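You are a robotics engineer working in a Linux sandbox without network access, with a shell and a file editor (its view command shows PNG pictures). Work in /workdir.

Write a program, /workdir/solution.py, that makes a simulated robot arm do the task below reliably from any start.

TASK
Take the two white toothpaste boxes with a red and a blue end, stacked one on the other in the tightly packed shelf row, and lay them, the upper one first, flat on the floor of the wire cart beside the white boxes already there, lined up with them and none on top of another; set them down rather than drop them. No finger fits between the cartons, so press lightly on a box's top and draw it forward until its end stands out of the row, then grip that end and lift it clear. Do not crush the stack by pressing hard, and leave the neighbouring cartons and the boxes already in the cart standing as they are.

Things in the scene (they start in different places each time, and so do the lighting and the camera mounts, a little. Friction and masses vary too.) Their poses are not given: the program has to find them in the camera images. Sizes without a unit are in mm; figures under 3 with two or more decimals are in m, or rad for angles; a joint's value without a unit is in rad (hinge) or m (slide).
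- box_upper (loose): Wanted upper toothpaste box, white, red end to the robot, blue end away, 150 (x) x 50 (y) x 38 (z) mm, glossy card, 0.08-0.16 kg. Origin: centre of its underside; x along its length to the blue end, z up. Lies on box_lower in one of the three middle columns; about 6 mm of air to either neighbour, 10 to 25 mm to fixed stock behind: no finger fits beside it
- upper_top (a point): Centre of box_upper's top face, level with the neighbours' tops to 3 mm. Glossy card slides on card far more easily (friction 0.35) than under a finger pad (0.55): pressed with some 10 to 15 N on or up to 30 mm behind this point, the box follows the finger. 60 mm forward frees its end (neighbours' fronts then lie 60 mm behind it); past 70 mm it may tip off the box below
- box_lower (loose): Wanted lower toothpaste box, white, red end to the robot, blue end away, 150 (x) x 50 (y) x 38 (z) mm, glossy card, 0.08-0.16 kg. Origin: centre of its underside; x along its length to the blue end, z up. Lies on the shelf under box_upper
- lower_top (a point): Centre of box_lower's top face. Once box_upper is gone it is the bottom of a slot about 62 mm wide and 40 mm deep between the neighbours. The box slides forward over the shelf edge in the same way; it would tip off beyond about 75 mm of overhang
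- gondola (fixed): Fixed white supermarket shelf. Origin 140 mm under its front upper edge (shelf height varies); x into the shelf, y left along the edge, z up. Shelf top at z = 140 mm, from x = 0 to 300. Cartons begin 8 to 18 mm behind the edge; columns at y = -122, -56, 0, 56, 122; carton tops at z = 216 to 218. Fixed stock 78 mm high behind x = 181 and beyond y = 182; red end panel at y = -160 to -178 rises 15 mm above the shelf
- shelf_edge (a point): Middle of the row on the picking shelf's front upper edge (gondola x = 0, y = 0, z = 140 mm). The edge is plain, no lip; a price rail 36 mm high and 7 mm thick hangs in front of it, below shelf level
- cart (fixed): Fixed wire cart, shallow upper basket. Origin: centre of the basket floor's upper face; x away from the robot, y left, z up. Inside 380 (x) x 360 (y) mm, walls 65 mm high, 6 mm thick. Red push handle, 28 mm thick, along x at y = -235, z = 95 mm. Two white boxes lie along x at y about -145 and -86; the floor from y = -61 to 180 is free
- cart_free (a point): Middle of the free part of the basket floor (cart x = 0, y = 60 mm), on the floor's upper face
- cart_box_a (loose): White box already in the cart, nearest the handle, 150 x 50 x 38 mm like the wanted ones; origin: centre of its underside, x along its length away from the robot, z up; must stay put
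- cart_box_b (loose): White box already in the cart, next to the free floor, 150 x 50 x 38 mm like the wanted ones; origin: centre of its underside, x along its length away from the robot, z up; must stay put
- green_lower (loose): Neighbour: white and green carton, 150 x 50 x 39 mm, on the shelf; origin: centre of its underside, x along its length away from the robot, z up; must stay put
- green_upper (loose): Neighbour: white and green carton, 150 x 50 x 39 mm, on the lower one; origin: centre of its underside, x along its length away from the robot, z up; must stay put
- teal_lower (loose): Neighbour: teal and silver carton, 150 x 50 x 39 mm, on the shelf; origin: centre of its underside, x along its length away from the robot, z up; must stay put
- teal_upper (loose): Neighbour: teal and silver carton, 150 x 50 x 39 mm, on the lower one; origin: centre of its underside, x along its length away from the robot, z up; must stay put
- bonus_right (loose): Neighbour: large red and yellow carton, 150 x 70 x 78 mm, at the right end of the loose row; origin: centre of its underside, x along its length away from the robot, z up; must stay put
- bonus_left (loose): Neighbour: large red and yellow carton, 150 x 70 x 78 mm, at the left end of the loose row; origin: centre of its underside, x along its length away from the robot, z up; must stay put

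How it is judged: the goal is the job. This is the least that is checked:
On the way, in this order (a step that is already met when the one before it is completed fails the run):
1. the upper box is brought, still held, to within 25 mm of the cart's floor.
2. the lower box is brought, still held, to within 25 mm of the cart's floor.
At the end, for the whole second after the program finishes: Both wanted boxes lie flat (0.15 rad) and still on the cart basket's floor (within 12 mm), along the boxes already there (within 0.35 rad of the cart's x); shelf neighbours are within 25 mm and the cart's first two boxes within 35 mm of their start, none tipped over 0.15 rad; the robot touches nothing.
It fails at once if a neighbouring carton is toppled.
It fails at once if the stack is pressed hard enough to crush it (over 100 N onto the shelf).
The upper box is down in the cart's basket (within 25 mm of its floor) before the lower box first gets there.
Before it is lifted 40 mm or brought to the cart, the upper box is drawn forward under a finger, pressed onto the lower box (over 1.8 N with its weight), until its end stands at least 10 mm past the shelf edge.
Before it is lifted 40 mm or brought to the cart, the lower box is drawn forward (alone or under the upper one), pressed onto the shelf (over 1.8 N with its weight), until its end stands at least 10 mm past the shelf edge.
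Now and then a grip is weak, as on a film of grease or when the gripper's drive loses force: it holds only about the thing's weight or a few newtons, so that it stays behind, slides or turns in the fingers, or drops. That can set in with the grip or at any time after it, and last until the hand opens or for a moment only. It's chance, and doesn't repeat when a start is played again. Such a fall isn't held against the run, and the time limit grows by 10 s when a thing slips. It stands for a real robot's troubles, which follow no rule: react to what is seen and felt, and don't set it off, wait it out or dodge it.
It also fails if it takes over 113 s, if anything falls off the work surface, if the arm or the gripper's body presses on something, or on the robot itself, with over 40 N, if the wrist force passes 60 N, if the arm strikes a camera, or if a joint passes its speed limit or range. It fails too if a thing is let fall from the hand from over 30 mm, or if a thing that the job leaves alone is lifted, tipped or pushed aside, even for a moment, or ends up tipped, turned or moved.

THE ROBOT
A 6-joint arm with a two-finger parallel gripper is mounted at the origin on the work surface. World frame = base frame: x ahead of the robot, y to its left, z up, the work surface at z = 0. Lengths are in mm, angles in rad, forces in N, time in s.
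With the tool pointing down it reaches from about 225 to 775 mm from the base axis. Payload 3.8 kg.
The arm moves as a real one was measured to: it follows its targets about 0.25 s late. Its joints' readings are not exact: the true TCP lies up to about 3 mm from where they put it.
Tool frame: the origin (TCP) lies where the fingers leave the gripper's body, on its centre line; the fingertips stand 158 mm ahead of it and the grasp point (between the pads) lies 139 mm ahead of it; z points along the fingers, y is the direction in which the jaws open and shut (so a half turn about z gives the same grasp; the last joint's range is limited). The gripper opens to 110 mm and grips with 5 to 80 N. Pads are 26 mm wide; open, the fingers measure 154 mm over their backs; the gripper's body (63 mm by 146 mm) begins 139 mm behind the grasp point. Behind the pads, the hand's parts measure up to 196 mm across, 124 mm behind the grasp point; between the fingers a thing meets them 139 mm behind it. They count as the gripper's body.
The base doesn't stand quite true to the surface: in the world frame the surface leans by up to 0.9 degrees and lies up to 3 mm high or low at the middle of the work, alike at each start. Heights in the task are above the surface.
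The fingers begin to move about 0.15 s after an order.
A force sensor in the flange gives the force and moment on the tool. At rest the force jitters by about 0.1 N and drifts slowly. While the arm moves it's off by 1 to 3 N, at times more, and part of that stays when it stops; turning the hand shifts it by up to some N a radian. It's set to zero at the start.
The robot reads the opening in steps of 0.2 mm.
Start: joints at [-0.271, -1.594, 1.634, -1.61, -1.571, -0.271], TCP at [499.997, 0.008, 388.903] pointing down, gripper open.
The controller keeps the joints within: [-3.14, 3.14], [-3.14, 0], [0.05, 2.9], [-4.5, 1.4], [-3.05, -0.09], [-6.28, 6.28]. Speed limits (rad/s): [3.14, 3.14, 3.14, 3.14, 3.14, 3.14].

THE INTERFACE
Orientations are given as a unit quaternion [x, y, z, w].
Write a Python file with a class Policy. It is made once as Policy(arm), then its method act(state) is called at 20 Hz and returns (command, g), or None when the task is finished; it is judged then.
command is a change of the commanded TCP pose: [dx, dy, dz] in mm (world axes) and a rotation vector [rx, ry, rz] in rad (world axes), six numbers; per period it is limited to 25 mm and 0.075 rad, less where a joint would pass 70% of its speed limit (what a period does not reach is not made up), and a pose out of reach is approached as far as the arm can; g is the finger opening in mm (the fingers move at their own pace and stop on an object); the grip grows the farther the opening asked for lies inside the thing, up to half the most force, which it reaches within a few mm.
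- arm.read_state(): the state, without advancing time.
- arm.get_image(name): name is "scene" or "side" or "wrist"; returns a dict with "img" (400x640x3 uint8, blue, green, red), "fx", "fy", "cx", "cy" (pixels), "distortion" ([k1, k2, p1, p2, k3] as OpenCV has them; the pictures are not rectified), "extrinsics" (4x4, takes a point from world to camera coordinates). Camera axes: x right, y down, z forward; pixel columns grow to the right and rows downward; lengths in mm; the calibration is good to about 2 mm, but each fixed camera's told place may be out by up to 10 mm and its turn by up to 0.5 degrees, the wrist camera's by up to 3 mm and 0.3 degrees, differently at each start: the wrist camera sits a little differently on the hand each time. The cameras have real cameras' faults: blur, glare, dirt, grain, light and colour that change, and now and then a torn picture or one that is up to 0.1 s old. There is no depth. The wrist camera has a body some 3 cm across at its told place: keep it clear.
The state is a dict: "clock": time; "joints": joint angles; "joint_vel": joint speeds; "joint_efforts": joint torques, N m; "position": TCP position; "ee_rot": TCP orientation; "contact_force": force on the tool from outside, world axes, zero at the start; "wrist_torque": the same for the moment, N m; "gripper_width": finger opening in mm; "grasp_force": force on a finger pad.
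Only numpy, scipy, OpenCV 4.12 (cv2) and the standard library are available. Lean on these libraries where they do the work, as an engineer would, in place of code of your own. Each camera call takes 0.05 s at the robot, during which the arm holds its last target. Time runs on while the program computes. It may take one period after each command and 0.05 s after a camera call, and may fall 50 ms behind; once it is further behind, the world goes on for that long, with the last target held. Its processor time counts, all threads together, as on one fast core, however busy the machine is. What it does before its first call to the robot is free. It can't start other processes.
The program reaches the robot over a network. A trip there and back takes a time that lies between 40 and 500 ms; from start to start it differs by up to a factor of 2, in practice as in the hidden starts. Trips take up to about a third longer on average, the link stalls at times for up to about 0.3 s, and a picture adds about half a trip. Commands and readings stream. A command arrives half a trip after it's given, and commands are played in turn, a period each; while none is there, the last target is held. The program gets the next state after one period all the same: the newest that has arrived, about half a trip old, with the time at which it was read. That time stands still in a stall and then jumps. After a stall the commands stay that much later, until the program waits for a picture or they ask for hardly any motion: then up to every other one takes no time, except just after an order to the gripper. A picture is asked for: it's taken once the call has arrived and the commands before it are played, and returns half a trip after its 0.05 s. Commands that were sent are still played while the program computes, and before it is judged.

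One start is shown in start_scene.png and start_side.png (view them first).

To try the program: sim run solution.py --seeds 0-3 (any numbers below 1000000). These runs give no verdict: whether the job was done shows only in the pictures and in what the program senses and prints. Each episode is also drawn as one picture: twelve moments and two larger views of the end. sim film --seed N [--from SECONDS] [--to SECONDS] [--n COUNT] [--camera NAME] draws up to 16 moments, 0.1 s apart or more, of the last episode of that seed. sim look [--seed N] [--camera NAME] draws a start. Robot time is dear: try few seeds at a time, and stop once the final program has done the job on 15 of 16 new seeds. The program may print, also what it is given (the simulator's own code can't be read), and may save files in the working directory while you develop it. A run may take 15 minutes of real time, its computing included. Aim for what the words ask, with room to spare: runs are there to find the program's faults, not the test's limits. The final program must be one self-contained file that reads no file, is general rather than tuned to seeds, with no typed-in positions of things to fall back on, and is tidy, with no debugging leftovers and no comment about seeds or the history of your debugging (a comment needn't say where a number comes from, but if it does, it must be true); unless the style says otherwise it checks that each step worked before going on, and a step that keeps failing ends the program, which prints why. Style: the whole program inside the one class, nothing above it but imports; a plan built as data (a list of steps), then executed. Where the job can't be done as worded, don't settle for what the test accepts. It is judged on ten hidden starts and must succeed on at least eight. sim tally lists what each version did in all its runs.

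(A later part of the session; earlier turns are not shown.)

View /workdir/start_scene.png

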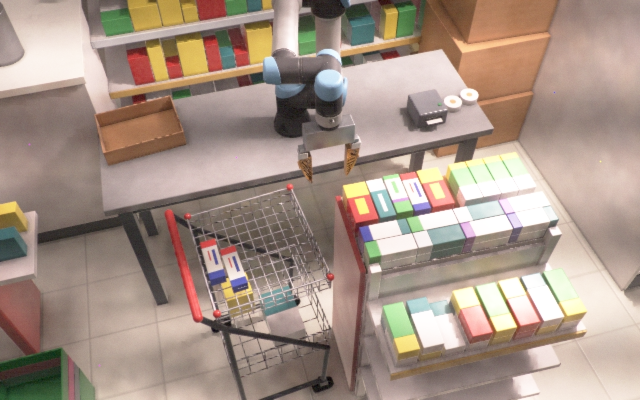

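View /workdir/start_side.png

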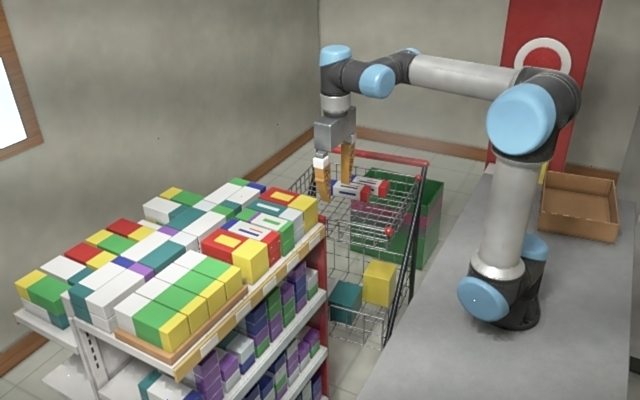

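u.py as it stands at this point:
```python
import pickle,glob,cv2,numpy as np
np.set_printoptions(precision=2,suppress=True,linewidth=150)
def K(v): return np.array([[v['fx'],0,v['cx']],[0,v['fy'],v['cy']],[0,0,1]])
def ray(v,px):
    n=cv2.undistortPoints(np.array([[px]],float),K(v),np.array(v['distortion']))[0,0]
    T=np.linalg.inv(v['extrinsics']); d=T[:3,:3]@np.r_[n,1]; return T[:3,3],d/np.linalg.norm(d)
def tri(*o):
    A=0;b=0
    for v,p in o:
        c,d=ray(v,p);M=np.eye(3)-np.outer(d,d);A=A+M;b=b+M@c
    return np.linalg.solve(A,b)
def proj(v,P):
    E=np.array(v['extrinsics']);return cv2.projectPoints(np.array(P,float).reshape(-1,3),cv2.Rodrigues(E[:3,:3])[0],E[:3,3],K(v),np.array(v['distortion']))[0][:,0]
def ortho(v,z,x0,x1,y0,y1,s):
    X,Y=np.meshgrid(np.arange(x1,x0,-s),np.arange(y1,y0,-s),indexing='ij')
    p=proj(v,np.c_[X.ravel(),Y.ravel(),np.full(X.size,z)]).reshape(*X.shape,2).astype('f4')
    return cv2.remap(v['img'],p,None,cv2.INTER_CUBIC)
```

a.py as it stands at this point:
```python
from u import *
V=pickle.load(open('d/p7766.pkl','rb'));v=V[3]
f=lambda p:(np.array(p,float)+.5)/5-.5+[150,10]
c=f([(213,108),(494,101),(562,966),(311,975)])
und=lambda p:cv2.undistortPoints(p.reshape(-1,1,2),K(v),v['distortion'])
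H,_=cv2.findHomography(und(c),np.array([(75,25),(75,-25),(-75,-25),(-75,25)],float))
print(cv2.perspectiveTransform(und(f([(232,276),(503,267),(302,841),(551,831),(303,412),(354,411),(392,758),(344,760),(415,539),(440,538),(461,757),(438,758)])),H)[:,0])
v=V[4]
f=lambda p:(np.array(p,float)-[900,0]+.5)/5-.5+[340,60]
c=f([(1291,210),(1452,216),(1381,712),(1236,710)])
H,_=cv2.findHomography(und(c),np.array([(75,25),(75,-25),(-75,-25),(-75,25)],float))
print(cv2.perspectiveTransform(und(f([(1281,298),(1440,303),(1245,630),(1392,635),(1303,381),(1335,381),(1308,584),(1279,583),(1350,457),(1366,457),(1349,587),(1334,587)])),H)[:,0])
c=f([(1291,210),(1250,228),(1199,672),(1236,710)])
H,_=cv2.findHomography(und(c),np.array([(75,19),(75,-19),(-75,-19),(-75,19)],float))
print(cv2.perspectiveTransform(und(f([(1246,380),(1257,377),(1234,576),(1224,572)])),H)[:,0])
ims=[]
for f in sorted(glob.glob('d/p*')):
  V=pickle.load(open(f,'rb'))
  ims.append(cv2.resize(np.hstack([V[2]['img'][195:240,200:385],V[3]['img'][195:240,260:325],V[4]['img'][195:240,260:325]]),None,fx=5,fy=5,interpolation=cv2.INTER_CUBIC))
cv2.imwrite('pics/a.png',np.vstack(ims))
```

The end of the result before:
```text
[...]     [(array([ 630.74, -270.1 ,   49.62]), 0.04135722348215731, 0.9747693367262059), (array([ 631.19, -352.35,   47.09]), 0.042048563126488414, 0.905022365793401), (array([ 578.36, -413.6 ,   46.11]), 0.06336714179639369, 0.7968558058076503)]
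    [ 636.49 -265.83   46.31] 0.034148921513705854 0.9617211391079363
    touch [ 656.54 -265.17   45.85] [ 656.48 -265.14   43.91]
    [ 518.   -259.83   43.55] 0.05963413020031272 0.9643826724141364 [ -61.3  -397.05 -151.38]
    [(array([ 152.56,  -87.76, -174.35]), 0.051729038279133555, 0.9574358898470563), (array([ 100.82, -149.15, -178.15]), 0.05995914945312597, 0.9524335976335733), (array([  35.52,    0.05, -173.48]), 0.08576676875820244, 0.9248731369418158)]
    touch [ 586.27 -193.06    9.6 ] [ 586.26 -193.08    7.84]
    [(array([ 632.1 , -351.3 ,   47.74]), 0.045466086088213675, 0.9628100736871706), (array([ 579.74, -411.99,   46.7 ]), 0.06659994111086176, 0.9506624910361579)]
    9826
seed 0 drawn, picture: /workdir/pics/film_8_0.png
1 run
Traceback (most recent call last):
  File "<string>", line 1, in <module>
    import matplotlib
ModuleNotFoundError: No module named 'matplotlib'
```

```bash
cd /workdir; cat > lg.py <<'E'
from u import *
import sys
log,shots=pickle.load(open(sys.argv[1],'rb'))
t0,t1,k=float(sys.argv[2]),float(sys.argv[3]),int(sys.argv[4])
for tag,s,tip,o in log[::k]:
  if t0<=s['clock']<=t1: print(tag,'%.2f'%s['clock'],np.round(s['position']-[0,0,158],1),'c%.1f'%tip[2],'F',np.round(s['contact_force'],1),'T',np.round(s['wrist_torque']*1000).astype(int),'w %.1f/%d g %.1f'%(s['gripper_width'],o,s['grasp_force']))
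ims=[]
for s in shots:
  im=s[1]['img'].copy(); cv2.putText(im,'%d %s'%(len(ims),s[0]),(5,390),0,.7,(0,255,255),2); ims.append(im)
if len(sys.argv)>5: ims=ims[int(sys.argv[5]):]
ims=ims[:12]
while len(ims)%3: ims.append(ims[0]*0)
cv2.imwrite('pics/a.png',np.vstack([np.hstack(ims[i:i+3]) for i in range(0,len(ims),3)]))
E
python3 lg.py d/r9826.pkl 7 44 4
```

View /workdir/pics/a.png

```text
touch 7.22 [632.8 128.9 202.8] c200.9 F [0.1 0.6 0.1] T [ 24   1 -12] w 0.4/0 g 0.0
touch 7.43 [632.8 128.9 202.3] c200.1 F [ 0.5  0.1 -0.1] T [-11 -15   7] w 0.4/0 g 0.0
touch 7.63 [632.8 128.9 201.5] c199.5 F [ 0.9  0.4 -0.1] T [ 11 -32   3] w 0.4/0 g 0.0
touch 7.83 [632.8 128.9 200.8] c198.7 F [0.8 0.5 0.1] T [ 15 -33   3] w 0.4/0 g 0.0
touch 8.03 [632.8 128.9 200. ] c197.9 F [ 0.8  0.1 -0.1] T [ 24 -47   8] w 0.4/0 g 0.0
touch 8.22 [632.8 128.9 199.3] c197.3 F [0.8 0.2 0.4] T [ 21 -31  16] w 0.4/0 g 0.0
touch 8.43 [632.8 128.9 198.6] c196.5 F [ 0.3 -0.2  0.5] T [ -2 -25   2] w 0.4/0 g 0.0
touch 8.62 [632.8 128.9 197.8] c195.7 F [ 0.6 -0.3  0. ] T [  6 -21  13] w 0.4/0 g 0.0
touch 8.84 [632.8 128.9 197. ] c194.9 F [0.6 0.2 0.2] T [ -5 -25  23] w 0.4/0 g 0.0
touch 9.02 [632.8 128.9 196.3] c194.1 F [ 0.2 -0.1  0.4] T [0 2 5] w 0.4/0 g 0.0
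touch 9.22 [632.8 128.9 195.5] c193.5 F [ 0.  -0.5  0.2] T [-14  -8 -12] w 0.4/0 g 0.0
touch 9.43 [632.8 128.9 194.7] c192.7 F [ 0.4 -0.3  0.3] T [ 12 -18  -3] w 0.4/0 g 0.0
touch 9.62 [632.8 128.9 194. ] c191.9 F [ 0.7 -0.1  0.6] T [ -3 -10  11] w 0.4/0 g 0.1
press 9.83 [632.8 128.9 193.6] c193.7 F [-0.6 -0.8  4.4] T [-42 349  -3] w 0.4/0 g 2.0
press 9.97 [632.8 128.9 193.3] c193.7 F [-1.8 -0.9  7.7] T [-64 665   1] w 0.4/0 g 3.6
press 10.24 [632.7 128.9 193.4] c193.7 F [-1.6 -0.6  6.6] T [-66 702  -6] w 0.4/0 g 3.0
press 10.43 [632.7 128.9 193.7] c193.7 F [-0.  -0.6  3. ] T [-33 269   4] w 0.4/0 g 1.3
press 10.64 [632.8 128.9 193.8] c193.6 F [-0.1 -0.6  1.7] T [-25 112   9] w 0.4/0 g 0.8
press 10.84 [632.8 128.9 193.8] c193.5 F [ 0.3 -0.3  1.8] T [-26  97  -5] w 0.4/0 g 0.7
press 11.04 [632.8 128.9 193.8] c193.4 F [ 0.  -0.3  1.8] T [-20  93  12] w 0.4/0 g 0.7
press 11.22 [632.8 128.9 193.8] c193.3 F [ 0.2 -0.4  2.2] T [-34 137  -1] w 0.4/0 g 0.9
press 11.44 [632.8 128.9 193.7] c193.2 F [-0.3 -0.5  2.6] T [-21 199   4] w 0.4/0 g 1.3
press 11.63 [632.8 128.9 193.6] c193.0 F [-0.7 -0.5  3.6] T [-21 257  -4] w 0.4/0 g 1.6
press 11.80 [632.8 128.9 193.6] c192.9 F [-0.3 -0.2  3.9] T [-27 318   3] w 0.4/0 g 1.8
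press 12.03 [632.8 128.9 193.5] c192.9 F [-0.8 -0.5  4.2] T [-25 376   7] w 0.4/0 g 2.2
press 12.21 [632.8 128.9 193.5] c192.8 F [-1.1 -0.3  5.2] T [-26 434  10] w 0.4/0 g 2.5
press 12.43 [632.8 128.9 193.5] c192.7 F [-1.2 -0.   5.6] T [-27 518  -2] w 0.4/0 g 2.8
press 12.60 [632.7 128.9 193.4] c192.6 F [-0.7 -0.3  6.2] T [-34 557  -1] w 0.4/0 g 3.0
press 12.82 [632.7 128.9 193.4] c192.5 F [-1.1 -0.1  6.6] T [-25 593   9] w 0.4/0 g 3.3
press 13.03 [632.7 128.9 193.3] c192.5 F [-1.3 -0.2  7.2] T [-49 651  14] w 0.4/0 g 3.5
draw 13.24 [632.7 128.9 193.3] c192.5 F [-1.4 -0.3  7.6] T [-38 690   6] w 0.4/0 g 3.7
draw 13.42 [632.7 128.9 193.3] c192.5 F [-1.7 -0.2  7.9] T [-58 727  10] w 0.4/0 g 3.9
draw 13.64 [632.5 128.9 193.3] c192.5 F [-0.1 -0.7  7.3] T [-41 235   0] w 0.4/0 g 3.8
draw 13.84 [631.1 129.  193.3] c192.5 F [ 2.7 -0.4  6.6] T [ -75 -744    4] w 0.4/0 g 3.3
draw 13.98 [628.8 129.2 193.3] c192.5 F [2.3 0.1 7.3] T [ -62 -734   -3] w 0.4/0 g 3.3
draw 14.22 [623.  129.7 193.3] c192.5 F [ 2.7 -0.4  5.8] T [ -78 -675    5] w 0.4/0 g 3.0
draw 14.44 [615.8 130.3 193.2] c192.5 F [ 3.  -0.3  5. ] T [ -84 -678    4] w 0.4/0 g 2.9
draw 14.61 [609.7 130.8 193.2] c192.5 F [ 3.  -0.7  5.5] T [ -88 -665   14] w 0.4/0 g 2.8
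draw 14.78 [603.  131.4 193.2] c192.5 F [ 2.8 -0.   5.6] T [ -54 -654   23] w 0.4/0 g 2.8
draw 15.00 [595.1 132.1 193.2] c192.5 F [ 2.1 -0.2  4.8] T [ -60 -613   14] w 0.4/0 g 2.7
draw 15.22 [587.5 132.7 193.2] c192.5 F [ 2.7 -0.4  5.1] T [ -77 -613   -5] w 0.4/0 g 2.6
draw 15.41 [581.5 133.2 193.1] c192.5 F [ 2.3 -0.6  5. ] T [ -64 -593   11] w 0.4/0 g 2.6
draw 15.64 [575.7 133.7 193.2] c192.5 F [ 3.8 -0.3  4.8] T [ -58 -657   20] w 0.4/0 g 2.7
draw 15.83 [572.7 134.  193.1] c192.5 F [2.4 0.1 5.1] T [ -62 -591    3] w 0.4/0 g 2.7
up 16.03 [571.6 134.1 193.1] c196.9 F [2.6 0.2 5.3] T [ -44 -629    6] w 0.4/0 g 2.7
up 16.22 [571.3 134.1 193.1] c213.7 F [2.4 0.4 5.3] T [ -54 -634   17] w 0.4/0 g 2.7
up 16.40 [571.1 134.1 193.7] c215.8 F [ 0.1 -0.1 -0.7] T [ 16 -42   1] w 0.4/80 g 0.0
up 16.60 [571.1 134.1 203.1] c218.4 F [ 0.3  0.1 -0.2] T [ 28 -13   1] w 0.4/80 g 0.0
up 16.82 [569.2 134.3 212.5] c219.9 F [ 1.9  0.2 -0.1] T [  -8 -145    6] w 12.0/80 g 0.0
up 17.02 [553.  135.7 216. ] c219.9 F [0.9 0.4 1.1] T [ 21 -86  13] w 75.9/80 g 0.0
up 17.23 [527.2 137.9 218.9] c219.9 F [ 0.4 -0.8  0.1] T [-3 79 11] w 80.0/80 g 0.0
up 17.43 [515.  139.  219.8] c219.9 F [ 0.3 -0.6 -0.7] T [-8 37  9] w 80.0/80 g 0.0
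up 17.63 [512.  139.2 219.9] c219.9 F [ 0.3 -0.  -1.6] T [9 4 6] w 80.0/80 g 0.0
down 18.24 [511.2 139.2 219.9] c218.5 F [ 0.5  0.1 -1. ] T [ -1 -26   2] w 80.0/80 g 0.0
down 18.48 [511.2 139.1 219.9] c209.2 F [ 0.5  0.1 -0.8] T [ 32 -27  10] w 80.0/80 g 0.0
down 18.66 [511.1 138.3 219.8] c194.7 F [ 0.7  0.4 -1. ] T [18 -9  1] w 80.0/80 g 0.0
down 18.88 [511.1 137.8 216.8] c179.7 F [ 1.4 -0.2  0.3] T [-16 -29  14] w 80.0/80 g 0.0
down 19.09 [511.2 137.7 207.1] c168.6 F [ 0.6 -0.4 -0.1] T [  3 -43  14] w 80.0/80 g 0.0
down 19.26 [511.2 137.7 195.9] c165.6 F [-0.1  0.1 -0.1] T [  5 -23  19] w 80.0/80 g 0.0
down 19.48 [511.2 137.7 180.7] c165.6 F [ 0.3  0.2 -0.1] T [ 13 -17   3] w 80.0/80 g 0.0
down 19.67 [511.1 137.7 170.8] c165.6 F [ 0.   0.7 -0.2] T [15  1 -6] w 80.0/80 g 0.0
down 19.88 [511.1 137.7 166.7] c165.6 F [-0.1 -0.1 -0.2] T [ 12 -10   3] w 80.0/80 g 0.0
grip 20.09 [511.1 137.7 165.8] c165.6 F [0.6 0.5 0.3] T [ 23 -12  -5] w 80.0/40 g 0.0
grip 20.25 [511.1 137.7 165.7] c165.6 F [0.5 0.5 0.3] T [  9 -23   1] w 80.0/40 g 0.0
grip 20.44 [511.1 137.7 165.6] c165.6 F [0.8 0.5 0.3] T [10 -8  4] w 68.4/40 g 0.0
grip 20.67 [511.1 137.7 165.6] c165.6 F [0.6 0.5 0.5] T [71 14  7] w 48.0/40 g 40.0
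grip 20.87 [511.1 137.7 165.6] c165.6 F [0.4 0.5 0.3] T [79 13  8] w 48.0/40 g 40.0
grip 21.07 [511.1 137.7 165.6] c165.6 F [0.7 0.5 0.3] T [66 18  3] w 48.0/40 g 40.0
grip 21.28 [511.1 137.7 165.6] c165.6 F [0.4 0.6 0.6] T [67  7 11] w 48.0/40 g 40.0
grip 21.48 [511.1 137.7 165.6] c165.6 F [0.6 0.4 0.6] T [72 22 -1] w 48.0/40 g 40.0
lift 22.10 [511.1 137.7 165.6] c173.1 F [0.4 0.5 0.8] T [66 27 15] w 48.0/40 g 40.0
lift 22.15 [511.1 137.7 165.6] c190.3 F [0.2 0.6 0.4] T [83  3 10] w 48.0/40 g 40.0
lift 22.48 [511.  137.7 166.7] c209.5 F [ 1.1  0.5 -1.2] T [30 17 14] w 48.0/40 g 40.0
lift 22.68 [511.  137.7 169.7] c222.9 F [ 0.5 -0.2 -2.5] T [25 48 11] w 48.0/40 g 40.0
lift 22.88 [511.1 137.7 181.6] c224.9 F [ 0.9  1.  -2.1] T [29 34 -4] w 48.0/40 g 40.0
lift 23.06 [511.2 137.7 196.6] c224.9 F [-0.1 -0.5 -1.3] T [11 22  4] w 48.0/40 g 40.0
lift 23.30 [511.2 137.7 215.6] c224.9 F [ 0.8  0.4 -1. ] T [15 25 13] w 48.0/40 g 40.0
lift 23.48 [511.1 137.7 222.2] c224.9 F [ 0.5  0.1 -1.6] T [ 43  40 -10] w 48.0/40 g 40.0
lift 23.67 [511.1 137.7 224.2] c224.9 F [ 0.1 -0.5 -2.1] T [ 4 52 13] w 48.0/40 g 40.0
carry 24.36 [511.1 137.7 224.8] c224.9 F [ 0.5 -0.3 -2.4] T [12 34  1] w 48.0/40 g 40.0
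carry 24.50 [511.1 137.7 224.8] c224.9 F [ 0.5 -0.6 -2.3] T [12 25 -4] w 48.0/40 g 40.0
carry 24.74 [512.4 131.1 224.8] c224.9 F [-0.7 -0.2 -1.7] T [ 5 47 -3] w 48.0/40 g 40.0
carry 24.97 [517.5 106.2 224.8] c224.9 F [-0.3  1.7 -1.4] T [229  85  -3] w 48.0/40 g 40.0
carry 25.17 [527.5  58.5 224.8] c224.9 F [ 0.1  0.6 -1.6] T [157  80  -9] w 48.0/40 g 40.0
carry 25.36 [540.3  -3.5 224.9] c224.9 F [-0.7  0.3 -0.9] T [65 42 -3] w 48.0/40 g 40.0
carry 25.57 [555.5 -79.4 225.1] c224.9 F [ 1.  -0.2 -2.9] T [16 26  3] w 48.0/40 g 40.0
carry 25.77 [ 569.1 -151.1  225.3] c224.9 F [-0.3  0.7 -0. ] T [-69  62 -14] w 48.0/40 g 40.0
carry 25.78 [ 570.2 -156.7  225.3] c207.5 F [-0.2  1.  -1.4] T [-72  30 -12] w 48.0/40 g 40.0
carry 26.15 [ 586.2 -248.7  224.9] c173.3 F [-0.3 -1.4 -2. ] T [-210   52  -10] w 48.0/40 g 40.0
carry 26.32 [ 588.5 -264.   224.5] c149.2 F [-1.1 -0.3 -1.3] T [-102   77   -4] w 48.0/40 g 40.0
carry 26.56 [ 589.6 -270.   211. ] c147.9 F [-0.2  0.5 -0.7] T [-27  60 -11] w 48.0/40 g 40.0
carry 26.75 [ 589.9 -271.   184.3] c147.9 F [-0.2 -0.8 -1.6] T [-25  38  14] w 48.0/40 g 40.0
carry 26.92 [ 589.9 -271.1  162.3] c147.9 F [-0.6  0.6 -2.7] T [ 2 79 -4] w 48.0/40 g 40.0
carry 27.13 [ 589.7 -271.   150.7] c147.9 F [-0.4  0.1 -1.7] T [-6 72  3] w 48.0/40 g 40.0
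carry 27.75 [ 589.6 -271.   147.8] c142.8 F [-0.4  0.4 -1.3] T [ 16  67 -11] w 48.0/40 g 40.0
carry 27.93 [ 589.6 -271.   147.8] c110.0 F [-0.6  0.4 -1. ] T [15 66  7] w 48.0/40 g 40.0
carry 28.16 [ 589.6 -271.   146.6] c65.9 F [-0.2  0.5 -0.8] T [16 69 -6] w 48.0/40 g 40.0
carry 28.37 [ 589.9 -271.2  129.4] c33.1 F [-1.   0.7  0.3] T [-2 64 -8] w 48.0/40 g 40.0
place 28.42 [ 589.9 -271.2  121.9] c27.9 F [-2.   0.2  0.3] T [ 1 63  2] w 48.0/40 g 40.0
place 28.78 [ 589.9 -271.2   58.7] c27.9 F [-1.3  0.2 -1.9] T [ 22  79 -12] w 48.0/40 g 40.0
place 28.94 [ 589.8 -271.1   48.1] c27.9 F [0.  0.4 0.2] T [-12  60  -8] w 48.0/40 g 40.0
place 29.19 [ 589.6 -271.    32.2] c27.9 F [-0.7 -0.1 -1.5] T [ 6 66 -1] w 48.0/40 g 40.0
place 29.38 [ 589.6 -271.    28.8] c27.9 F [-0.7  0.3 -1.5] T [ 5 70  4] w 48.0/40 g 40.0
place 29.59 [ 589.6 -271.    28. ] c27.9 F [-1.   0.4 -1.5] T [ 8 83 -2] w 48.0/40 g 40.0
place 29.77 [ 589.6 -271.    27.8] c26.7 F [-0.7  0.6 -1.5] T [16 59 -1] w 48.0/40 g 40.0
place 29.98 [ 589.6 -271.    27.8] c25.5 F [-0.1  0.7 -1.4] T [  9  65 -10] w 48.0/40 g 40.0
place 30.15 [ 589.6 -271.    27.4] c25.2 F [-0.6  0.3 -1.1] T [ 8 70 -7] w 48.0/40 g 40.0
place 30.38 [ 589.6 -271.    26.2] c24.6 F [-0.1  0.6 -2. ] T [11 63 -9] w 48.0/40 g 40.0
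place 30.59 [ 589.6 -271.    25.5] c23.4 F [ 0.1  0.6 -1.2] T [10 50 -9] w 48.0/40 g 40.0
place 30.79 [ 589.6 -271.    25. ] c22.8 F [-0.2  0.6 -0.8] T [ 4 49  5] w 48.0/40 g 40.0
place 30.98 [ 589.6 -271.    24.1] c21.9 F [-0.4  0.  -0.7] T [-6 74 -5] w 48.0/40 g 40.0
place 31.18 [ 589.6 -271.    23.2] c21.0 F [-0.3  0.2 -0.9] T [10 49  1] w 48.0/40 g 40.0
place 31.36 [ 589.6 -271.    22.6] c20.4 F [-0.1  0.2 -1. ] T [-1 39  1] w 48.0/40 g 40.0
place 31.58 [ 589.6 -271.    21.6] c19.5 F [-0.6  0.3 -1.3] T [ 3 68  1] w 48.0/40 g 40.0
place 31.77 [ 589.6 -271.    20.8] c18.6 F [-0.4  0.2 -0.8] T [ 5 64  6] w 48.0/40 g 40.0
place 31.82 [ 589.6 -271.    20.7] c18.6 F [-0.2  0.3 -0.6] T [ 5 77 -9] w 48.0/40 g 40.0
place 32.19 [ 589.6 -271.    19.1] c17.4 F [-0.5  0.3 -0.9] T [-4 72 -5] w 48.0/40 g 40.0
place 32.39 [ 589.6 -271.    18.6] c16.5 F [-0.4  0.7 -0.7] T [ 8 66  5] w 48.0/40 g 40.0
place 32.56 [ 589.6 -271.    18.1] c15.9 F [-0.7  0.3 -0.3] T [-14  45  -8] w 48.0/40 g 40.0
place 32.78 [ 589.8 -271.1   17.8] c15.9 F [-3.1  0.9 11.3] T [411 756  32] w 48.0/40 g 40.0
place 32.94 [ 589.9 -271.2   17.6] c15.9 F [-4.6  1.7 15.8] T [ 641 1108   39] w 48.0/40 g 40.0
place 33.19 [ 589.9 -271.2   17.6] c15.9 F [-4.4  2.  18.7] T [ 733 1260   57] w 48.0/40 g 40.0
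place 33.37 [ 589.9 -271.2   17.6] c15.9 F [-5.   2.  19.1] T [ 807 1345   41] w 48.0/40 g 40.0
open 33.58 [ 589.9 -271.2   17.5] c15.9 F [-5.2  2.4 19.4] T [ 811 1375   47] w 48.0/62 g 40.0
open 33.74 [ 589.9 -271.2   17.5] c15.9 F [-5.3  2.1 18.8] T [ 822 1393   47] w 48.0/62 g 40.0
open 33.98 [ 589.6 -271.    16. ] c15.9 F [-0.9 -0.5  0.2] T [-22  24 -12] w 61.3/62 g 0.0
open 34.17 [ 589.6 -271.    15.9] c15.9 F [-0.9 -0.1  0.9] T [-9 29  0] w 61.9/62 g 0.0
open 34.39 [ 589.6 -271.    15.9] c15.9 F [-1.  -0.2  0.6] T [-10  26  -7] w 61.9/62 g 0.0
open 34.57 [ 589.6 -271.    15.9] c35.6 F [-0.8 -0.3  0.6] T [-14  36  -4] w 61.9/62 g 0.0
open 34.75 [ 589.6 -271.    15.9] c77.5 F [-0.7 -0.2  0.4] T [-21  24 -11] w 61.9/62 g 0.0
open 34.98 [ 589.6 -271.    20.8] c116.3 F [-0.8  0.2 -1.8] T [24 19 -7] w 61.9/62 g 0.0
open 35.12 [ 589.7 -271.1   35. ] c127.9 F [-0.3 -0.4 -1.5] T [ 9 34 -8] w 61.9/62 g 0.0
open 35.34 [ 590.2 -271.4   75.5] c127.9 F [0.2 0.3 0.9] T [ 3 -6 20] w 61.9/62 g 0.0
open 35.56 [ 590.2 -271.4  111.5] c127.9 F [-0.1 -0.4  0.9] T [ 15  -1 -13] w 61.9/62 g 0.0
open 35.77 [ 589.8 -271.1  124.5] c127.9 F [-0.8 -0.3 -0.3] T [-3 27 -6] w 61.9/62 g 0.0
open 35.98 [ 589.7 -271.   127.3] c127.9 F [-0.6  0.2  0.4] T [-10  22 -11] w 61.9/62 g 0.0
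look 36.57 [ 589.6 -271.   127.9] c145.5 F [-0.5  0.4  0.3] T [  9  19 -18] w 61.9/0 g 0.0
look 36.75 [ 589.6 -271.   128. ] c184.3 F [-0.7  0.1 -0.1] T [ 4 19 -4] w 61.9/0 g 0.0
look 36.94 [ 589.6 -271.   133.5] c223.0 F [-0.1  0.8 -1. ] T [32  5 -5] w 13.9/0 g 0.0
look 37.17 [ 589.9 -271.2  160.5] c240.6 F [-0.6 -0.7 -0.8] T [-12  20 -12] w 0.4/0 g 0.0
look 37.30 [ 590.2 -271.4  183. ] c240.6 F [-0.7 -0.  -0.9] T [ 21  26 -13] w 0.4/0 g 0.0
look 37.56 [ 590.1 -271.4  224.8] c240.6 F [-0.5  0.1 -0.1] T [ 4 20  0] w 0.4/0 g 0.0
look 37.73 [ 589.6 -269.7  236.3] c240.6 F [-0.6 -0.4  0.7] T [-66  34   6] w 0.4/0 g 0.0
look 37.90 [ 588.3 -262.7  239.3] c240.6 F [-1.2 -1.   1. ] T [-84  14  -2] w 0.4/0 g 0.0
look 38.16 [ 584.1 -237.1  240.5] c240.6 F [-1.1 -0.5 -0.1] T [-68   0  -5] w 0.4/0 g 0.0
look 38.37 [ 578.9 -204.5  240.7] c240.6 F [-0.6 -1.5  0.7] T [-72   9   2] w 0.4/0 g 0.0
look 38.57 [ 572.7 -166.1  240.8] c240.6 F [-0.6  0.4  0.8] T [-36  18   2] w 0.4/0 g 0.0
look 38.77 [ 565.8 -124.   240.8] c240.6 F [ 0.1 -0.4 -0.3] T [-42  22  -9] w 0.4/0 g 0.0
look 38.98 [557.7 -75.1 240.8] c240.6 F [0.4 0.1 0.1] T [-20  -4 -14] w 0.4/0 g 0.0
look 39.17 [550.3 -31.6 240.7] c240.6 F [-1.   0.8 -0.6] T [-4  7 -7] w 0.4/0 g 0.0
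look 39.37 [543.2  10.6 240.6] c240.6 F [-0.3  0.1  0.2] T [  2 -14  -7] w 0.4/0 g 0.0
look 39.55 [536.5  50.4 240.6] c240.6 F [ 0.1  0.1 -1.3] T [33  2 -6] w 0.4/0 g 0.0
look 39.77 [529.1  93.2 240.6] c240.6 F [-0.2 -0.4 -0.3] T [35 -2 -8] w 0.4/0 g 0.0
look 39.97 [523.5 125.3 240.6] c240.6 F [-0.2 -0.3 -0.7] T [49 -7  3] w 0.4/0 g 0.0
look 40.17 [519.4 147.9 240.6] c240.6 F [0.9 1.1 0.2] T [ 98 -10   5] w 0.4/0 g 0.0
look 40.34 [517.5 158.3 240.6] c240.6 F [ 0.5  0.  -0.1] T [65 -3  5] w 0.4/0 g 0.0
look 40.57 [516.8 162.1 240.6] c240.6 F [ 0.7  0.5 -0. ] T [ 26 -15   8] w 0.4/0 g 0.0
look 41.28 [516.6 162.9 240.6] c240.1 F [0.4 0.5 0. ] T [ 6 -5  0] w 0.4/0 g 0.0
look 41.46 [516.6 162.8 240.6] c238.8 F [ 0.3  0.5 -0.1] T [ 25 -16   0] w 0.4/0 g 0.0
look 41.62 [517.1 161.5 240.5] c236.8 F [ 0.4  0.8 -0.4] T [71 -2  0] w 0.4/0 g 0.0
look 41.88 [521.2 149.1 239.6] c234.3 F [0.6 0.8 0.4] T [ 64 -25   1] w 0.4/0 g 0.0
look 42.08 [527.9 129.2 238.2] c231.4 F [1.1 0.9 0.1] T [ 74 -23  12] w 0.4/0 g 0.0
look 42.22 [534.  110.9 236.9] c228.2 F [1.6 1.3 0.7] T [67 10 14] w 0.4/0 g 0.0
look 42.49 [550.2  62.4 233.4] c224.8 F [-0.9 -0.2 -0.1] T [ 50  25 -12] w 0.4/0 g 0.0
look 42.64 [560.5  31.5 231.2] c221.5 F [ 0.7  0.2 -0.5] T [ 66 -10  -4] w 0.4/0 g 0.0
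look 42.89 [578.9 -24.2 227.3] c218.4 F [ 0.1  1.2 -1. ] T [ 26   5 -17] w 0.4/0 g 0.0
look 43.08 [592.7 -66.5 224.3] c215.5 F [0.6 0.6 0.4] T [23 -9 -5] w 0.4/0 g 0.0
look 43.28 [ 608.1 -113.8  221. ] c213.1 F [-0.4 -0.3  0.7] T [18  6  3] w 0.4/0 g 0.0
look 43.44 [ 619.2 -147.9  218.6] c211.3 F [-0.3 -0.5 -0.8] T [-29   8  -1] w 0.4/0 g 0.0
look 43.66 [ 632.8 -190.1  215.6] c210.2 F [-0.4  0.4  0.6] T [-15  19 -13] w 0.4/0 g 0.0
look 43.87 [ 643.4 -223.6  213.1] c208.7 F [-0.7 -0.6  0. ] T [-26   4   3] w 0.4/0 g 0.0
```

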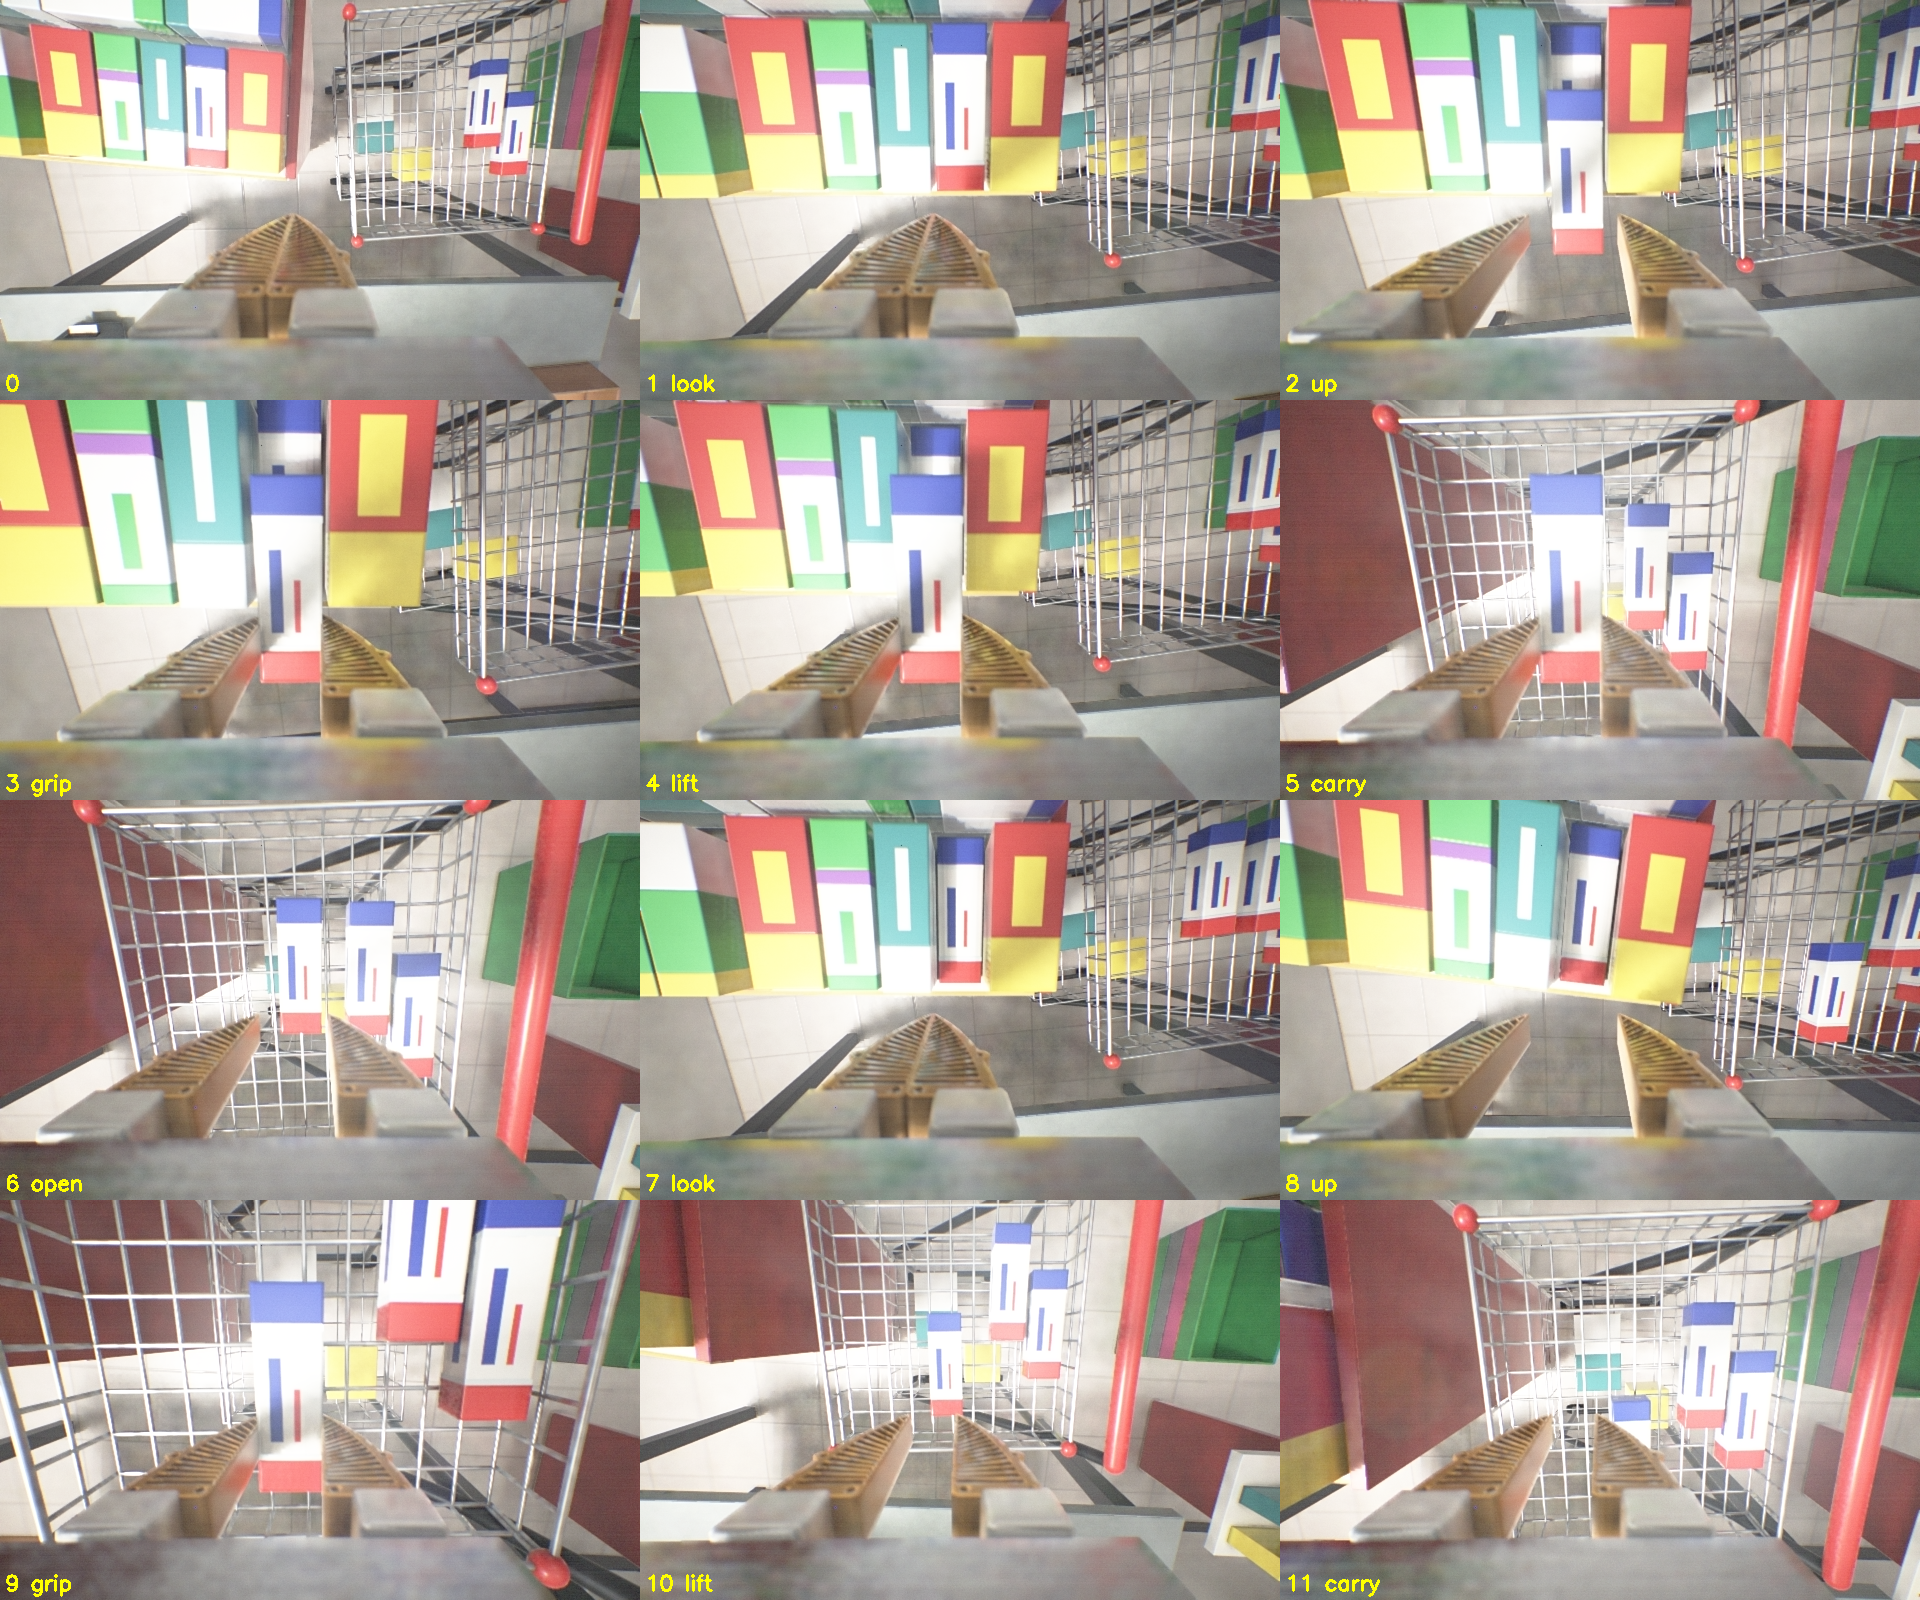

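```bash
cd /workdir; python3 lg.py d/r9826.pkl 60 80 2 | grep -E "^(grip|lift)"
```

```text
grip 68.78 [ 477.4 -262.2   12.9] c12.5 F [-1.1  0.3  0. ] T [ 15  36 -20] w 80.0/40 g 0.0
grip 68.83 [ 477.4 -262.2   12.8] c12.5 F [-1.5  0.6  0.1] T [ 20  49 -11] w 80.0/40 g 0.0
grip 68.97 [ 477.4 -262.2   12.6] c12.5 F [-1.4  0.8  0.2] T [16 41  9] w 80.0/40 g 0.0
grip 69.09 [ 477.4 -262.2   12.6] c12.5 F [-1.5  0.7  0.4] T [ 17  42 -21] w 80.0/40 g 0.0
grip 69.18 [ 477.4 -262.2   12.6] c12.5 F [-1.4  0.6  0.1] T [11 37 -6] w 68.4/40 g 0.0
grip 69.30 [ 477.4 -262.2   12.6] c12.5 F [-1.1  0.7  0.3] T [ 53  55 -29] w 48.0/40 g 40.0
grip 69.34 [ 477.4 -262.2   12.6] c12.5 F [-1.3  0.8  0.7] T [ 40  70 -23] w 48.0/40 g 40.0
grip 69.47 [ 477.4 -262.3   12.6] c12.5 F [-1.2  0.3  0.3] T [ 11  28 -25] w 49.4/40 g 11.0
grip 69.58 [ 477.4 -262.3   12.6] c12.5 F [-1.2  0.3  0.7] T [ 13  49 -36] w 49.6/40 g 7.4
grip 69.70 [ 477.4 -262.3   12.6] c12.5 F [-0.9  0.5  0.1] T [ 24  38 -23] w 49.6/40 g 7.4
grip 69.78 [ 477.4 -262.3   12.6] c12.5 F [-1.4  0.3  0.4] T [  9  30 -25] w 49.6/40 g 7.4
grip 69.88 [ 477.4 -262.3   12.6] c12.5 F [-1.3  0.6  0.3] T [ 22  42 -34] w 49.6/40 g 7.4
grip 69.95 [ 477.4 -262.3   12.6] c12.5 F [-1.3  0.5  0.5] T [ 13  49 -27] w 49.6/40 g 7.4
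grip 70.09 [ 477.4 -262.3   12.6] c12.5 F [-1.1  0.3 -0.1] T [ 17  43 -25] w 49.6/40 g 7.4
grip 70.20 [ 477.4 -262.3   12.6] c12.5 F [-1.1  0.4  0.1] T [ 18  38 -35] w 49.6/40 g 7.4
lift 70.30 [ 477.4 -262.3   12.6] c12.7 F [-1.1  0.4  0.2] T [ 15  40 -29] w 49.6/40 g 7.4
lift 70.79 [ 477.4 -262.3   12.6] c13.9 F [-1.3  0.2  0.3] T [ 35  38 -19] w 49.6/40 g 7.4
lift 70.89 [ 477.4 -262.3   12.6] c16.2 F [-1.4  0.8  0.5] T [ 25  42 -39] w 49.6/40 g 7.4
lift 71.00 [ 477.4 -262.3   12.6] c19.6 F [-1.2  0.5  0.4] T [ 27  39 -34] w 49.6/40 g 7.4
lift 71.11 [ 477.4 -262.2   12.6] c24.0 F [-1.1  0.5 -0. ] T [-10 -12 -27] w 49.6/40 g 7.4
lift 71.22 [ 477.4 -262.2   12.7] c29.2 F [-1.3  0.3 -0.7] T [  3  13 -37] w 49.6/40 g 7.4
lift 71.33 [ 477.3 -262.2   13.6] c35.3 F [-1.   0.4 -0.5] T [-14  32 -16] w 49.6/40 g 7.4
lift 71.41 [ 477.3 -262.2   14.9] c42.1 F [-0.4  0.2 -0.5] T [-32  13 -17] w 49.6/40 g 7.4
lift 71.51 [ 477.3 -262.2   17.4] c49.5 F [-0.5  0.5 -1.1] T [-24  31  -9] w 49.6/40 g 7.4
lift 71.57 [ 477.3 -262.2   19.3] c57.6 F [-0.5  0.4 -1.1] T [ -5  34 -34] w 49.6/40 g 7.4
lift 71.69 [ 477.4 -262.3   24.5] c66.1 F [-0.8  0.6 -1.6] T [-14  35  -7] w 49.4/40 g 7.4
lift 71.76 [ 477.4 -262.3   27.8] c75.1 F [-0.3 -0.  -1.3] T [-37   6  -9] w 49.2/40 g 7.4
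lift 71.90 [ 477.4 -262.3   36.1] c84.4 F [-1.1 -0.3 -0.3] T [-26  42 -30] w 48.6/40 g 7.4
lift 72.01 [ 477.4 -262.3   43.4] c94.0 F [-0.9 -0.  -0.8] T [22 33 -6] w 46.5/40 g 7.2
lift 72.12 [ 477.5 -262.3   52.2] c103.8 F [-0.6 -0.1 -0.8] T [ 3 24 -5] w 40.6/40 g 0.0
lift 72.22 [ 477.5 -262.3   59.6] c113.8 F [ 0.   0.2 -0.6] T [ 9 15 -1] w 40.0/40 g 0.0
lift 72.33 [ 477.5 -262.4   68.9] c123.7 F [-0.4  0.5 -0.4] T [11 17 -7] w 40.0/40 g 0.0
lift 72.42 [ 477.5 -262.4   77.9] c133.6 F [-0.5  0.  -0.9] T [10 28 -7] w 40.0/40 g 0.0
lift 72.53 [ 477.5 -262.4   88. ] c143.4 F [-0.6  0.6 -0.3] T [21 25 -2] w 40.0/40 g 0.0
lift 72.60 [ 477.5 -262.4   94.4] c153.0 F [-0.9 -0.   0.1] T [  8  24 -15] w 40.0/40 g 0.0
lift 72.67 [ 477.5 -262.4  100.8] c162.4 F [-1.4  1.2 -0.6] T [22 36 -5] w 40.0/40 g 0.0
lift 72.83 [ 477.5 -262.4  117.2] c171.3 F [-0.9  0.8 -0.2] T [19 30 -4] w 40.0/40 g 0.0
lift 72.91 [ 477.5 -262.4  124.6] c179.9 F [-1.8  0.5 -0.7] T [ 24  39 -11] w 40.0/40 g 0.0
lift 73.03 [ 477.6 -262.4  136.1] c187.9 F [-0.3  0.1 -1.3] T [6 9 1] w 40.0/40 g 0.0
lift 73.10 [ 477.6 -262.4  143.4] c195.4 F [-0.5  0.8  0.1] T [ 34  36 -10] w 40.0/40 g 0.0
lift 73.22 [ 477.5 -262.4  155.2] c202.2 F [-1.1  0.9  0.2] T [11 19 -3] w 40.0/40 g 0.0
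lift 73.33 [ 477.5 -262.4  165.2] c208.3 F [-1.3 -0.6 -1.2] T [ 19  29 -14] w 40.0/40 g 0.0
lift 73.42 [ 477.5 -262.4  172.5] c213.5 F [-1.1 -0.4 -0.1] T [ 16  48 -13] w 40.0/40 g 0.0
lift 73.50 [ 477.5 -262.4  179.5] c217.9 F [-0.8  0.3 -0.6] T [ 16  23 -19] w 40.0/40 g 0.0
lift 73.63 [ 477.5 -262.4  190. ] c221.2 F [-0.9 -0.3  0.5] T [  1  28 -16] w 40.0/40 g 0.0
lift 73.69 [ 477.5 -262.4  194.3] c223.6 F [-1.   0.5  0.6] T [35 30  0] w 40.0/40 g 0.0
lift 73.83 [ 477.5 -262.3  203.2] c224.8 F [-0.6  0.8 -0.2] T [ 4 48 -9] w 40.0/40 g 0.0
lift 73.90 [ 477.5 -262.3  207.6] c224.9 F [-0.9  0.1 -0.4] T [ 5 34 -8] w 40.0/40 g 0.0
lift 74.01 [ 477.4 -262.3  213.1] c224.9 F [-0.8 -0.  -0. ] T [-10  26   4] w 40.0/40 g 0.0
lift 74.12 [ 477.4 -262.3  217.9] c224.9 F [-0.4  0.5  0.2] T [ 6 12 -8] w 40.0/40 g 0.0
lift 74.22 [ 477.4 -262.3  220.9] c224.9 F [-1.3  0.2 -0.4] T [  8  58 -18] w 40.0/40 g 0.0
lift 74.32 [ 477.4 -262.3  222.8] c224.9 F [-0.7  0.1 -0.6] T [ -1  27 -15] w 40.0/40 g 0.0
lift 74.38 [ 477.4 -262.3  223.6] c224.9 F [-1.2 -0.2 -0.3] T [15 24 -3] w 40.0/40 g 0.0
lift 74.38 [ 477.4 -262.3  223.6] c224.9 F [-1.2 -0.2 -0.3] T [15 24 -3] w 40.0/40 g 0.0
```

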